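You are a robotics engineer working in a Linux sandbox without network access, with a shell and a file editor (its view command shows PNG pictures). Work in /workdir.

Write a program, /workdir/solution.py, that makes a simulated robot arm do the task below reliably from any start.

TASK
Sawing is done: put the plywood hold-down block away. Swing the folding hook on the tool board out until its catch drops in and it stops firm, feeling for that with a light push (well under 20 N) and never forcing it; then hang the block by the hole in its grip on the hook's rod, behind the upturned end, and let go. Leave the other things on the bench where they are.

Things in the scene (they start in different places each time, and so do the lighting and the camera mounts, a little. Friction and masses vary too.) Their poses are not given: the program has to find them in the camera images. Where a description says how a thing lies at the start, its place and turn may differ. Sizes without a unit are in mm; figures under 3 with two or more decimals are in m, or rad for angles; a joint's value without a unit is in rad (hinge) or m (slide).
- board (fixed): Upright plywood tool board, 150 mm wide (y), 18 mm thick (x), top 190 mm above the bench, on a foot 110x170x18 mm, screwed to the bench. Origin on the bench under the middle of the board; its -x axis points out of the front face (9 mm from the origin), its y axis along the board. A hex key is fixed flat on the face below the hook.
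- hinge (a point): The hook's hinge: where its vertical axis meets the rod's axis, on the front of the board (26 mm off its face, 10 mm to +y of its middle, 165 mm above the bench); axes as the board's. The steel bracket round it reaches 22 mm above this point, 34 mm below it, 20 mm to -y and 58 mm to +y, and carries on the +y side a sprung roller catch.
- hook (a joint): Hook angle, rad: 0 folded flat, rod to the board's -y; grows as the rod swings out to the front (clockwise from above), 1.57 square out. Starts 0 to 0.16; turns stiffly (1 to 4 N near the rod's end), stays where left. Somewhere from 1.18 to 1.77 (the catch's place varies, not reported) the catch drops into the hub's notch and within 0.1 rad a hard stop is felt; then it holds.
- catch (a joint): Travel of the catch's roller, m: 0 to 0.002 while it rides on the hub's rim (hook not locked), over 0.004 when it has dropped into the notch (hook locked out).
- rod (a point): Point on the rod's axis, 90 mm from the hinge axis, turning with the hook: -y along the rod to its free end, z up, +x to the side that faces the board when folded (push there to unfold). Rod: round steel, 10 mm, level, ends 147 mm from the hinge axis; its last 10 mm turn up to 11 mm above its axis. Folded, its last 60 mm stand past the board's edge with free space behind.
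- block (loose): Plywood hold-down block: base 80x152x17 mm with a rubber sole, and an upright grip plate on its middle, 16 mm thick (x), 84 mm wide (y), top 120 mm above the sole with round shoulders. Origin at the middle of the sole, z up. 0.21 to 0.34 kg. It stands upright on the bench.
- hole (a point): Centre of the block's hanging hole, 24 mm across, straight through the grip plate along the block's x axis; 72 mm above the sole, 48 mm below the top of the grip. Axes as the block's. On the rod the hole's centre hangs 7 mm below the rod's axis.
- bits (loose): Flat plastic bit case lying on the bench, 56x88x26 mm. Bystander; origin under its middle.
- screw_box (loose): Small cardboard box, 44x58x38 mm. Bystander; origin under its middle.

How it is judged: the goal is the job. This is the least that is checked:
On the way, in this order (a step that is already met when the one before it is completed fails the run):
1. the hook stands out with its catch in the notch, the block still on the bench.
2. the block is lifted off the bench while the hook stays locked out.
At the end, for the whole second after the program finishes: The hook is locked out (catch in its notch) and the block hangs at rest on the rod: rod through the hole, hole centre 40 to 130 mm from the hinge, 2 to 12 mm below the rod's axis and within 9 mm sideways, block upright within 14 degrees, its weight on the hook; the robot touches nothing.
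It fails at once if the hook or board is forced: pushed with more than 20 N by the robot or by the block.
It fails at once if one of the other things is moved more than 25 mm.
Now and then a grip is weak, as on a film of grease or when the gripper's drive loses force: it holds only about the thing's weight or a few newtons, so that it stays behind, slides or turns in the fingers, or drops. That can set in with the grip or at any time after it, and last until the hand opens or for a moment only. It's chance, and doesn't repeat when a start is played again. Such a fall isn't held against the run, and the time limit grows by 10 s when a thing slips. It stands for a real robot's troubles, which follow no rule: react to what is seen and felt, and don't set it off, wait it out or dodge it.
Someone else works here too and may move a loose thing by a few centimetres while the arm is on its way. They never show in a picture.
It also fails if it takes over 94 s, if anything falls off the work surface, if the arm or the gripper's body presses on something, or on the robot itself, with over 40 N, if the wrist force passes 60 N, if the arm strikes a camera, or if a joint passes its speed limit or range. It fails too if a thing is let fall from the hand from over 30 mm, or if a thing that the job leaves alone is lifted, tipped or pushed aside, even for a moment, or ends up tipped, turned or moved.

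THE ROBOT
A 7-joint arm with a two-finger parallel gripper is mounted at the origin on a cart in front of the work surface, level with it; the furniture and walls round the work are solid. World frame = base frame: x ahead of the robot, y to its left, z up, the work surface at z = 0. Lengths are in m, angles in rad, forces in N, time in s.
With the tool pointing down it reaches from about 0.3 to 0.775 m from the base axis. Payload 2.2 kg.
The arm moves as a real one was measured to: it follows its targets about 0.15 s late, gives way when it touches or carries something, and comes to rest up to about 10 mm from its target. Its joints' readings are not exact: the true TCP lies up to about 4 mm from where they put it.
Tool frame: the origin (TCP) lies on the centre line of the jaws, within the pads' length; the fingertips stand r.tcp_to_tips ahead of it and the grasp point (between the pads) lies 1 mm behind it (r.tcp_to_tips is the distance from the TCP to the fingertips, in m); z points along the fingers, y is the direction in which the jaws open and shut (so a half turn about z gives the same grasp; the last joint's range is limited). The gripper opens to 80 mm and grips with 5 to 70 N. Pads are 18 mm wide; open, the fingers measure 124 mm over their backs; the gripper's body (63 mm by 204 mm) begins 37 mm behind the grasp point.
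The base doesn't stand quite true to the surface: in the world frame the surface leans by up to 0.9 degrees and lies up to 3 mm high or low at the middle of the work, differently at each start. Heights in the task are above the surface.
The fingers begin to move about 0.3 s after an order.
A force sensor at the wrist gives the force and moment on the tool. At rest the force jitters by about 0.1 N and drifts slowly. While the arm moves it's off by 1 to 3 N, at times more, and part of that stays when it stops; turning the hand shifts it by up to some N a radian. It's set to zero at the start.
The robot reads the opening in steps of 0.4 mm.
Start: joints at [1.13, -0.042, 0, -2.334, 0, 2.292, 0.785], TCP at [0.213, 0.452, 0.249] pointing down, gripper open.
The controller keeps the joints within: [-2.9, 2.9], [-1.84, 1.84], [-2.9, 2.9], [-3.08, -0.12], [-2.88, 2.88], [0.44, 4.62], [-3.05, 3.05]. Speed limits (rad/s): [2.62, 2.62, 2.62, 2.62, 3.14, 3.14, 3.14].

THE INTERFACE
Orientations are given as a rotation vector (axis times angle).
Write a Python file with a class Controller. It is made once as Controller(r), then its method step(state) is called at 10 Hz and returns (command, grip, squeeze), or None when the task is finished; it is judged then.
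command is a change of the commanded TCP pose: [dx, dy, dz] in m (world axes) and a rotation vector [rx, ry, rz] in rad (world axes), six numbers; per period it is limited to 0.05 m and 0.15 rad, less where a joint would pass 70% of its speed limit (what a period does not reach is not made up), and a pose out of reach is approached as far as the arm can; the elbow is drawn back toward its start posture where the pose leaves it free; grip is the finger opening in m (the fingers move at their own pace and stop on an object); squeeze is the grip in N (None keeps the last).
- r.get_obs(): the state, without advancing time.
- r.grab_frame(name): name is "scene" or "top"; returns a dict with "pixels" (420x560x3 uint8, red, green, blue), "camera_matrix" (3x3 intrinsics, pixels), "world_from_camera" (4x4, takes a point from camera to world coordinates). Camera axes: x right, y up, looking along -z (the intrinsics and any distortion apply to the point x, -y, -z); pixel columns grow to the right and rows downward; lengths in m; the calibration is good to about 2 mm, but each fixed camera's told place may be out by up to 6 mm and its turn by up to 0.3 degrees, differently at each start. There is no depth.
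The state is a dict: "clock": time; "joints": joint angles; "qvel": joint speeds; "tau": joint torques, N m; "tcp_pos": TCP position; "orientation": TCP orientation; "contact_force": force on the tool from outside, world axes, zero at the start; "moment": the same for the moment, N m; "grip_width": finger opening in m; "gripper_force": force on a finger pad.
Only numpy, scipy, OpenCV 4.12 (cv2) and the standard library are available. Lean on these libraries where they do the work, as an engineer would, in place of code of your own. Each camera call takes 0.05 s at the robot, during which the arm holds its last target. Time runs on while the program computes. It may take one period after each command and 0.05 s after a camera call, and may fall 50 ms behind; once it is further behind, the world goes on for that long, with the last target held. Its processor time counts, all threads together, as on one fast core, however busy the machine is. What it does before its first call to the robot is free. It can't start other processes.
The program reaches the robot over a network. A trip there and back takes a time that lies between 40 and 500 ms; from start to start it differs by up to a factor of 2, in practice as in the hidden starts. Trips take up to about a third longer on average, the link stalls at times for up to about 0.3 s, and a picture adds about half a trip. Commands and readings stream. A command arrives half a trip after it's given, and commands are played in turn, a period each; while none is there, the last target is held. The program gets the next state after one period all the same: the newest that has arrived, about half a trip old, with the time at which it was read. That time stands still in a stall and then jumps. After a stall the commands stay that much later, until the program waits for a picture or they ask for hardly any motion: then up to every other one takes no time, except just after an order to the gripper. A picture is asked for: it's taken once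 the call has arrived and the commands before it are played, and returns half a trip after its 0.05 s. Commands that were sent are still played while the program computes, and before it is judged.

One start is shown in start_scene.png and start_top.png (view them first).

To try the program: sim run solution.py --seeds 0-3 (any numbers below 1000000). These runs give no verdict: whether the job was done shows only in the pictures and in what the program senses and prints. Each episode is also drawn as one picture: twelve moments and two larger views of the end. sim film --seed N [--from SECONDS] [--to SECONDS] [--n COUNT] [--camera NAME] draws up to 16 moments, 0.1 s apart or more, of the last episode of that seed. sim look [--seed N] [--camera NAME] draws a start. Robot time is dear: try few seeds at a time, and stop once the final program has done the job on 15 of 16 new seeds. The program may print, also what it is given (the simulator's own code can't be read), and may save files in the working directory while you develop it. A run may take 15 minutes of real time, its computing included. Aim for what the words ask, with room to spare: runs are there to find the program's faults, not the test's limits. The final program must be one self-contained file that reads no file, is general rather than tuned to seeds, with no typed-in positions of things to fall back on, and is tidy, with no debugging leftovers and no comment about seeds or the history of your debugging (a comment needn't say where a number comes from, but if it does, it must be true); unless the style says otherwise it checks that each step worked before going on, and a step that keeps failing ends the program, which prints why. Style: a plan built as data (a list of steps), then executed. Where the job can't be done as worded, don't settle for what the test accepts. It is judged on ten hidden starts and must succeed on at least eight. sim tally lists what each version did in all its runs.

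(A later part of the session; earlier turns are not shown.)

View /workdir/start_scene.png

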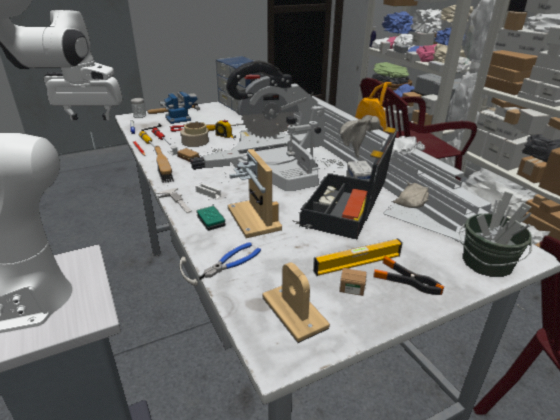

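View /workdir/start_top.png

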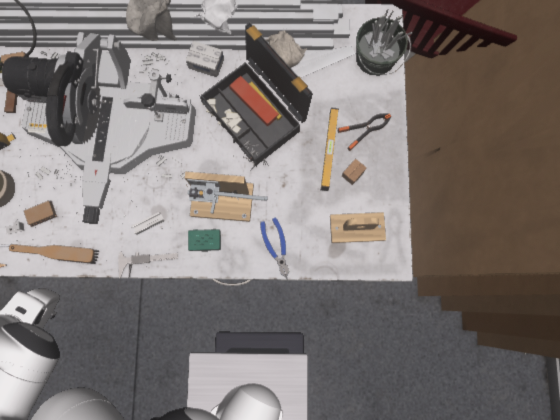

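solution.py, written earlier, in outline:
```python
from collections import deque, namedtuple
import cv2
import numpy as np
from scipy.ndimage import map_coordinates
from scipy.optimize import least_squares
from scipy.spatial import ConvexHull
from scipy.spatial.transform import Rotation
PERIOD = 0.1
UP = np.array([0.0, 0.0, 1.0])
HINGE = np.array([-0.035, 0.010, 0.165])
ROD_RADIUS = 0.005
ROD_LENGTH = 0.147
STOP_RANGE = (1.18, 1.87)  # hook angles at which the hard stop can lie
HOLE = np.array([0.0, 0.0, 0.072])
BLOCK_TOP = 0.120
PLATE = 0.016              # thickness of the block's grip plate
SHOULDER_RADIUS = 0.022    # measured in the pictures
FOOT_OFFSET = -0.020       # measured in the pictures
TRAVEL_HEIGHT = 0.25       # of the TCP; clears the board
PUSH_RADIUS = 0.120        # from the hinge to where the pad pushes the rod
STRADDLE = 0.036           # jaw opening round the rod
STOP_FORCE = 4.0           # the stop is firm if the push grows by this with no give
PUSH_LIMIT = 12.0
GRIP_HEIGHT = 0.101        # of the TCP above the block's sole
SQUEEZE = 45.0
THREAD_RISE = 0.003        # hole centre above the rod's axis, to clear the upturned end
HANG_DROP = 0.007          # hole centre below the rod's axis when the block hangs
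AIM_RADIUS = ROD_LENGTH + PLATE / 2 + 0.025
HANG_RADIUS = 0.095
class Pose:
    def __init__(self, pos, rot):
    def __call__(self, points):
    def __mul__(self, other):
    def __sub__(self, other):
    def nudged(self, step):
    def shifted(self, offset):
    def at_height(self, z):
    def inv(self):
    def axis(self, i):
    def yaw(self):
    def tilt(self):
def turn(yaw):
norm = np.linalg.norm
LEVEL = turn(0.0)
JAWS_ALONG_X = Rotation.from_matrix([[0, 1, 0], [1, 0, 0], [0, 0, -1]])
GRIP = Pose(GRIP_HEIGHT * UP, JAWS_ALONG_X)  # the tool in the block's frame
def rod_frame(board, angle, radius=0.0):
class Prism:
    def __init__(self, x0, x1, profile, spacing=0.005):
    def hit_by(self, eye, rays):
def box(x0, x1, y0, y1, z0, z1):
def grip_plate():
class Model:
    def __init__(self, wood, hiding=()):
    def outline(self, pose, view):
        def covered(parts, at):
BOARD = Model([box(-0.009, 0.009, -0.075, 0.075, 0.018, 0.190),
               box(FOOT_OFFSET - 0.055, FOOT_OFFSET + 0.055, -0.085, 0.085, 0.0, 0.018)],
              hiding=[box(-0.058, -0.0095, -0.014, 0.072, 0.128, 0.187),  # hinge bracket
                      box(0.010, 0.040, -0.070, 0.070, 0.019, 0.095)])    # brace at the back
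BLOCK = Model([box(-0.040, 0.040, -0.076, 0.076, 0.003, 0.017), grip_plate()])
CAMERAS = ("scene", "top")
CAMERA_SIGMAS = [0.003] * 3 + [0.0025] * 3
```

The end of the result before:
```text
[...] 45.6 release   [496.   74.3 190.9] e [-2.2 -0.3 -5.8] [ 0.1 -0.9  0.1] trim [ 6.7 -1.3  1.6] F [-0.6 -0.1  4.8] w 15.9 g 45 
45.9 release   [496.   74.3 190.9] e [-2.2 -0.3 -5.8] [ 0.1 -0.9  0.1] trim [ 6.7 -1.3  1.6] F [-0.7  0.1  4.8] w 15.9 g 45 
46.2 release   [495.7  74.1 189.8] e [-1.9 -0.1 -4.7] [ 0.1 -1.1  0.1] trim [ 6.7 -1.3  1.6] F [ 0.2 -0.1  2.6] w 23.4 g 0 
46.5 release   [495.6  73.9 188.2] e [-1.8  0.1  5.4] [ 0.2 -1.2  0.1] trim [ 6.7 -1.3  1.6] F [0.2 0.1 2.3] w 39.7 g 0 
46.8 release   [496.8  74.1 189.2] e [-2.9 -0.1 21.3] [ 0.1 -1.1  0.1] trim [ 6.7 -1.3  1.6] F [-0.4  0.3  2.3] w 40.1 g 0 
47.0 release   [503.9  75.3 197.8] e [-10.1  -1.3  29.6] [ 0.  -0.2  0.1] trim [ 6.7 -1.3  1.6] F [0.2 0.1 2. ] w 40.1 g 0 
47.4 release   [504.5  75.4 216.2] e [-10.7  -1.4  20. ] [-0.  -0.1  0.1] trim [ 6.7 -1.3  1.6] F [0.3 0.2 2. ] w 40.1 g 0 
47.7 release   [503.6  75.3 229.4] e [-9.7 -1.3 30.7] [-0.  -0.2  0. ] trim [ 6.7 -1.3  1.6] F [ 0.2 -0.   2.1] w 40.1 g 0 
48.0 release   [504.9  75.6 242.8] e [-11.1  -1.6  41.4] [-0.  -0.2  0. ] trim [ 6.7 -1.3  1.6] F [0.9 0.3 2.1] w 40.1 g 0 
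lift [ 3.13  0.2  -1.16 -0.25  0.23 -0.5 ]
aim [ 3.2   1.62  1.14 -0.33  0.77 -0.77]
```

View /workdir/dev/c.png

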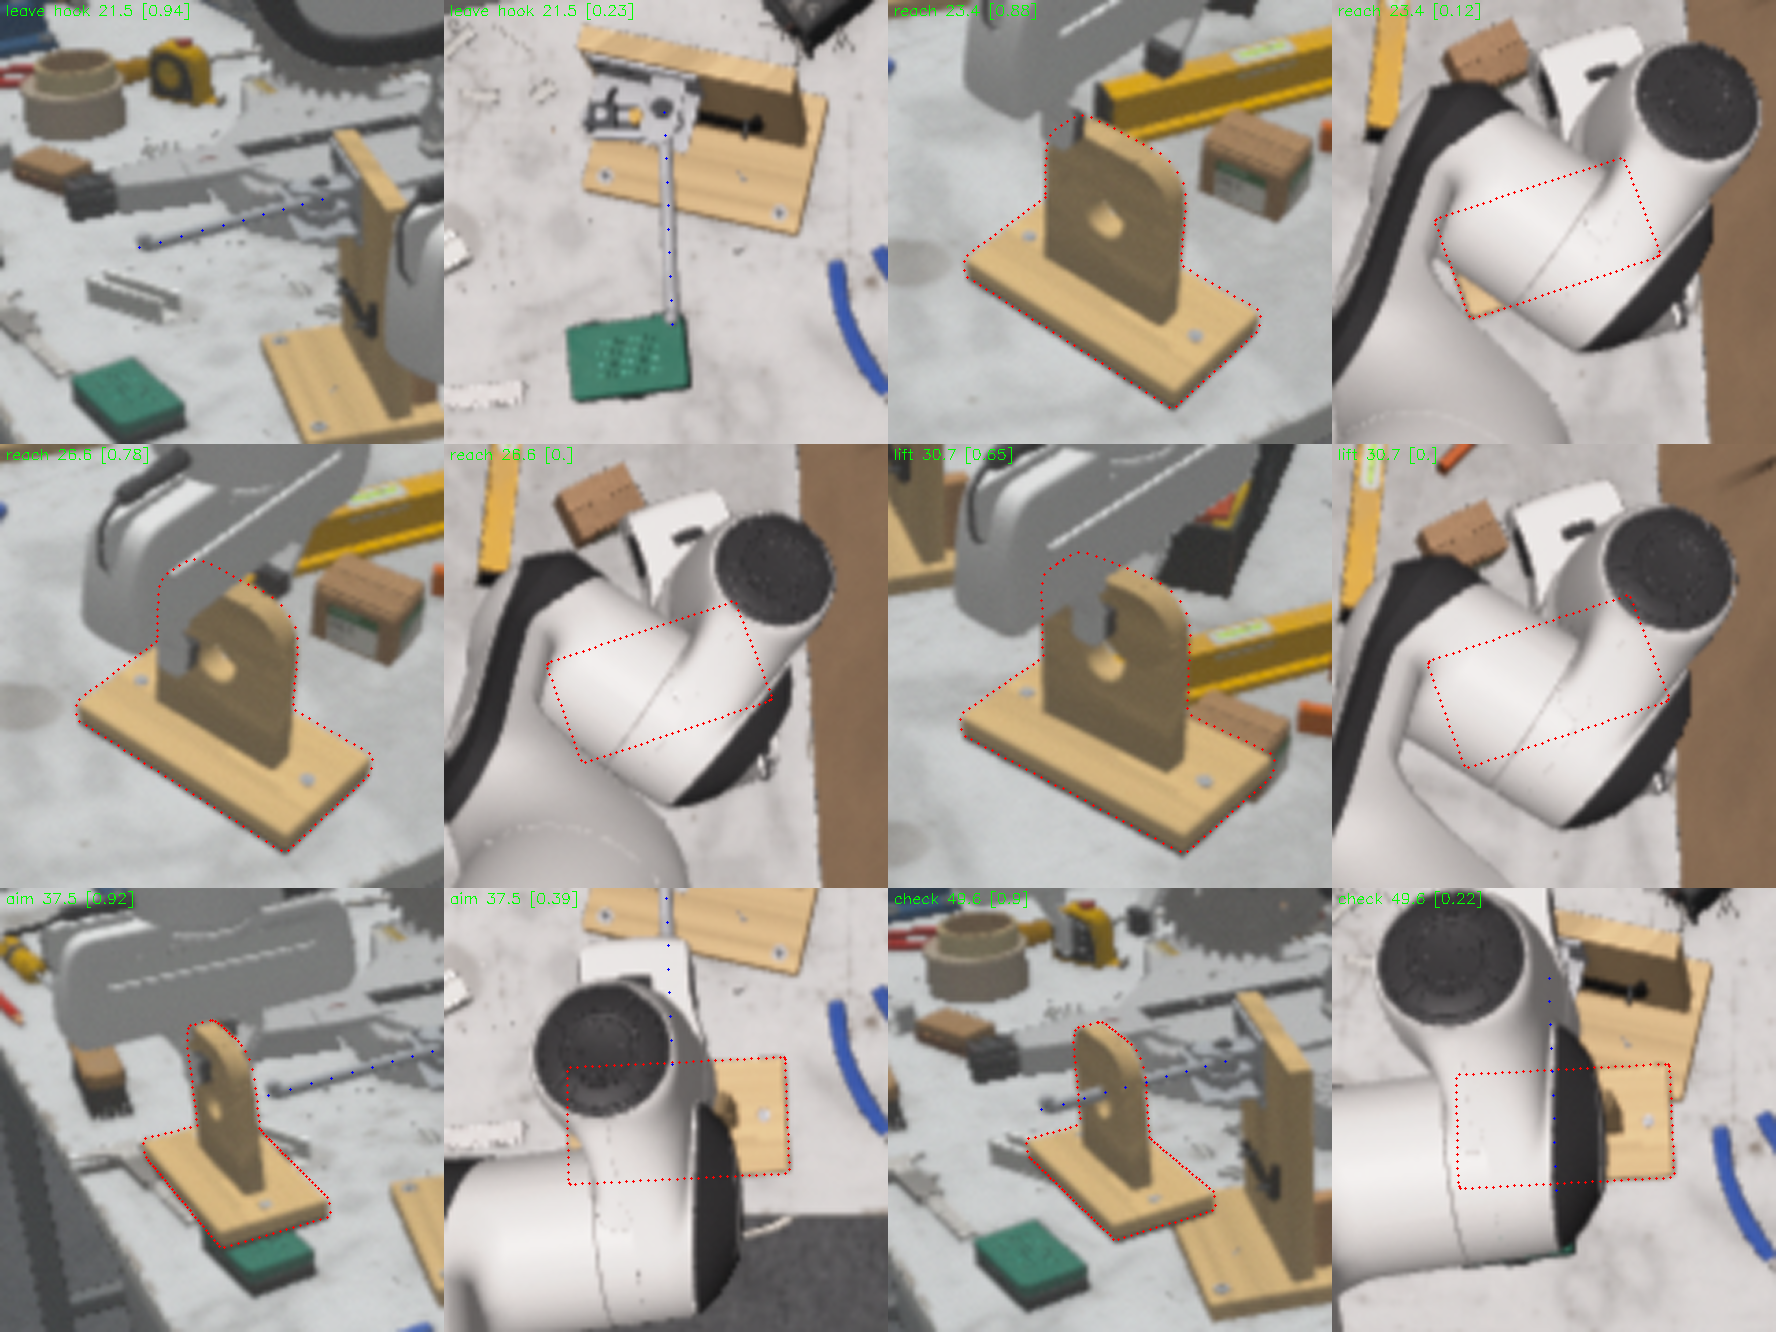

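```bash
cd /workdir; cat > dev/fr.py <<'E'
import sys,pickle,numpy as np
sys.path.insert(0,'.')
from solution import *
np.set_printoptions(precision=2,suppress=True,linewidth=190)
DH=[(0,0,.333),(0,-1,0),(0,1,.316),(.0825,1,0),(-.0825,-1,.384),(0,1,0),(.088,1,0)]
def jac(q,tcp):
    T=Pose(np.zeros(3),LEVEL); cols=[]
    for (a,al,d),qi in zip(DH,q):
        T=T*Pose([a,0,0],Rotation.from_rotvec([al*np.pi/2,0,0]))*Pose([0,0,d],turn(qi))
        cols.append(np.r_[np.cross(T.axis(2),tcp-T.pos),T.axis(2)])
    return np.array(cols).T,T
P=lambda v: Pose(v[:3],Rotation.from_rotvec(v[3:]))
L=pickle.load(open('dev/log_0.pkl','rb'))['t']
print(jac(L[0]['st']['joints'],np.zeros(3))[1].inv()(L[0]['st']['tcp_pos']))
for k in (2,3):
  log=pickle.load(open(f'dev/f_{k}.pkl','rb'))['log']
  c=Pose(log[0][0]['tcp_pos'],Rotation.from_rotvec(log[0][0]['orientation']))
  for i,(s,u) in enumerate(log):
    c=c.nudged(u)
    if i in(27,57,87,112,137,156):
        p=Pose(s['tcp_pos'],Rotation.from_rotvec(s['orientation']));J,_=jac(s['joints'],p.pos)
        print(i,np.linalg.pinv(J)@(c-p)*1e3,np.sign(np.round((s['joints']-log[i-15][0]['joints'])*500)))
for i in range(8,len(L),6):
    t=L[i];s=t['st']
    if t['step'] in('reach','lift','aim','thread','lower','release','straddle'):
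        c=P(L[i-3]['wanted']).nudged(L[i-3]['trim']);p=Pose(s['tcp_pos'],Rotation.from_rotvec(s['orientation']));J,_=jac(s['joints'],p.pos)
        print(f"{t['step']:9s}",np.linalg.pinv(J)@(c-p)*1e3,s['qvel'])
E
python3 dev/fr.py
```

```text
[-0.   -0.    0.21]
27 [ -0.1   14.29  -1.34  11.05  -2.     8.31 -11.51] [-1.  1. -1.  1. -1.  0. -1.]
57 [  0.35 -13.68  -2.47 -13.7    7.13  12.82 -19.16] [-1.  0.  1. -1.  0.  0. -1.]
87 [ 0.59 14.51 -0.45 11.78 13.51  8.51  8.32] [-1.  1.  1.  1.  1.  0.  0.]
112 [  0.72  -9.09  -0.2    6.49  13.28 -30.12   7.84] [-1.  0.  1.  1.  0. -1.  0.]
137 [ 0.53  5.43 -0.47  0.32 13.53 10.06  7.47] [-1.  1.  1. -1.  0.  0.  0.]
156 [  1.53   4.43  -1.92  -1.41  11.84  12.96 -21.85] [ 0.  0.  0.  0.  0.  0. -1.]
27 [ -0.11  14.31  -1.37  11.07  -1.9    8.28 -11.63] [-1.  1. -1.  1. -1.  0. -1.]
57 [  0.34 -13.59  -2.52 -13.65   7.32  12.81 -19.24] [-1.  0.  1. -1.  0.  0. -1.]
87 [ 0.55 14.6  -0.49 11.87 13.52  8.48  8.33] [-1.  1.  1.  1.  1.  0.  0.]
112 [  0.69  -9.    -0.22   6.57  13.3  -30.19   7.88] [-1.  0.  1.  1.  0. -1.  0.]
137 [ 0.49  5.5  -0.51  0.4  13.55 10.04  7.49] [-1.  1.  1. -1.  0.  0.  0.]
156 [  1.49   4.49  -2.08  -1.32  11.8   12.91 -23.13] [ 0.  0.  0.  0.  0.  0. -1.]
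straddle  [ 0.01 -2.2   0.01  1.45  0.01 -3.69  0.03] [ 0.  0. -0. -0. -0.  0.  0.]
straddle  [-20.55 -69.04 -23.88 -66.92 -15.09  15.23 -64.33] [-0.27 -0.27 -0.28 -0.3  -0.03 -0.   -0.53]
straddle  [-25.72 -21.27 -35.38 -17.2  -27.72  16.74 -82.72] [-0.42 -0.03 -0.37  0.   -0.1   0.01 -0.77]
straddle  [  -7.71   90.45  -41.51   78.08   49.95   -1.3  -118.26] [-0.38  0.47 -0.24  0.47  0.22  0.   -0.86]
straddle  [ -5.38  21.31   3.57  28.2   28.5  -33.8  -33.7 ] [-0.18  0.1   0.17  0.09  0.03 -0.04 -0.06]
straddle  [ -8.45  20.35   4.91  -3.7   31.18  40.96 -34.21] [-0.15  0.16  0.16 -0.03  0.04  0.16 -0.03]
straddle  [ -5.82   2.99   3.05  -4.22  16.34  25.75 -24.15] [-0.11  0.    0.11  0.   -0.    0.01  0.  ]
straddle  [ -5.9   10.54   4.11  -7.02  19.16  34.   -24.79] [-0.09  0.01  0.09 -0.04 -0.    0.03  0.  ]
straddle  [ -8.77  16.16   6.32  -1.76  23.09  38.26 -28.81] [-0.08  0.08  0.08 -0.   -0.    0.1   0.  ]
reach     [-10.88  16.39   5.08  28.06  18.28 -27.4  -27.42] [-0.04 -0.    0.04 -0.   -0.    0.   -0.  ]
reach     [-11.54  49.61   7.9  -13.92  23.2   75.18 -31.72] [-0.07  0.14  0.07 -0.    0.    0.02 -0.  ]
reach     [-10.53   5.14   7.22  -0.27  12.85  27.31 -25.05] [-0.  0.  0.  0. -0.  0.  0.]
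reach     [ -2.59   4.39   4.16  -4.46   2.17  38.74 -15.87] [-0.02 -0.    0.04 -0.    0.    0.05  0.  ]
reach     [  0.2   29.94  -4.43  -4.35 -10.2   55.8   -6.12] [-0.02  0.08  0.03 -0.03 -0.    0.1  -0.  ]
reach     [ 4.09 32.75 -5.4   4.96 -7.97 52.65  6.39] [-0.01  0.08  0.02  0.   -0.02  0.1  -0.  ]
lift      [ 5.79 -8.65 -8.42  6.75 -9.05  5.65 11.62] [-0.01  0.    0.01 -0.   -0.01  0.    0.01]
lift      [  9.26 -77.54 -12.5   -9.84 -16.57 -76.4   16.96] [-0.   -0.16  0.   -0.   -0.02 -0.14  0.01]
lift      [  6.64 -28.01  -9.47   7.1  -17.52 -45.85  16.72] [ 0.   -0.11  0.    0.   -0.01 -0.11  0.01]
aim       [ 7.36 -8.23  8.44  0.31 12.34 15.38 23.84] [ 0.09  0.   -0.    0.01 -0.   -0.    0.1 ]
aim       [  6.87 -13.16   0.18  -1.67  25.32  14.89   6.15] [ 0.06 -0.   -0.06 -0.   -0.    0.    0.01]
aim       [  3.69 -23.52  -2.4  -10.65  21.08  14.5    2.89] [ 0.06 -0.   -0.06  0.    0.   -0.    0.01]
aim       [  2.38 -22.03   0.28 -10.77  11.93  14.92   8.06] [ 0.04 -0.   -0.04 -0.   -0.    0.    0.01]
aim       [  0.87 -21.59   1.59 -10.87   5.04  15.22  11.12] [ 0.03  0.   -0.03 -0.   -0.   -0.    0.  ]
aim       [ -1.58 -19.42   2.74 -16.52  -7.83  27.6    8.6 ] [ 0.01 -0.   -0.02 -0.01 -0.    0.02  0.  ]
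aim       [ -4.69  21.51   4.59  16.96 -22.83  20.52   9.88] [ 0.02  0.04 -0.01  0.05 -0.03  0.01  0.  ]
aim       [ -4.31  11.6    3.96   9.27 -22.43  17.81  12.61] [ 0.01 -0.   -0.01  0.   -0.   -0.    0.  ]
thread    [ -4.08  16.54   4.08  14.87 -22.5   14.73  15.75] [ 0.01  0.04 -0.01  0.04 -0.   -0.   -0.  ]
thread    [ -4.9   24.41   3.73  26.02 -24.86   9.29  19.15] [ 0.    0.04 -0.01  0.06 -0.01 -0.   -0.  ]
thread    [ -3.83  25.52   3.11  29.8  -26.64  -1.78  22.28] [ 0.    0.06 -0.01  0.07 -0.    0.    0.  ]
thread    [ -2.95  22.75   1.82  33.61 -28.56 -20.2   24.39] [ 0.    0.05 -0.    0.06 -0.    0.    0.  ]
thread    [ -1.87  23.68   0.34  42.15 -30.22 -41.97  24.95] [-0.    0.06 -0.01  0.08 -0.   -0.04  0.  ]
thread    [ -0.24  21.66  -0.71  37.17 -30.17 -33.82  23.33] [-0.    0.06 -0.01  0.07 -0.   -0.02 -0.  ]
thread    [  0.8   20.34  -1.83  37.06 -29.67 -35.15  20.88] [ 0.    0.05 -0.    0.07 -0.   -0.02  0.  ]
lower     [  1.59   8.17  -1.93  22.28 -28.93 -30.22  20.25] [ 0. -0. -0.  0. -0. -0.  0.]
lower     [  1.77  12.45  -1.99  19.67 -28.83 -19.58  20.18] [ 0.    0.02 -0.   -0.   -0.    0.    0.  ]
lower     [  1.93  15.72  -2.51  15.13 -28.38  -1.76  20.11] [ 0. -0.  0. -0.  0.  0.  0.]
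release   [  1.99  20.05  -2.48  13.79 -28.35   4.2   20.08] [-0.  0. -0.  0.  0.  0. -0.]
release   [  2.54  13.84  -2.32  13.31 -28.25   4.14  20.07] [ 0.  0.  0.  0. -0.  0. -0.]
release   [  2.23 -24.13  -2.51   8.69 -28.38 -44.94  20.55] [-0.   -0.02 -0.    0.07  0.   -0.04  0.  ]
release   [  0.53 -15.86  -0.43   5.97 -26.67 -37.82  19.08] [ 0.   -0.07  0.    0.02  0.   -0.09  0.  ]
release   [ -0.75 -28.41   1.12  14.18 -24.98 -59.73  17.94] [-0.   -0.17 -0.    0.1  -0.   -0.26  0.  ]
```

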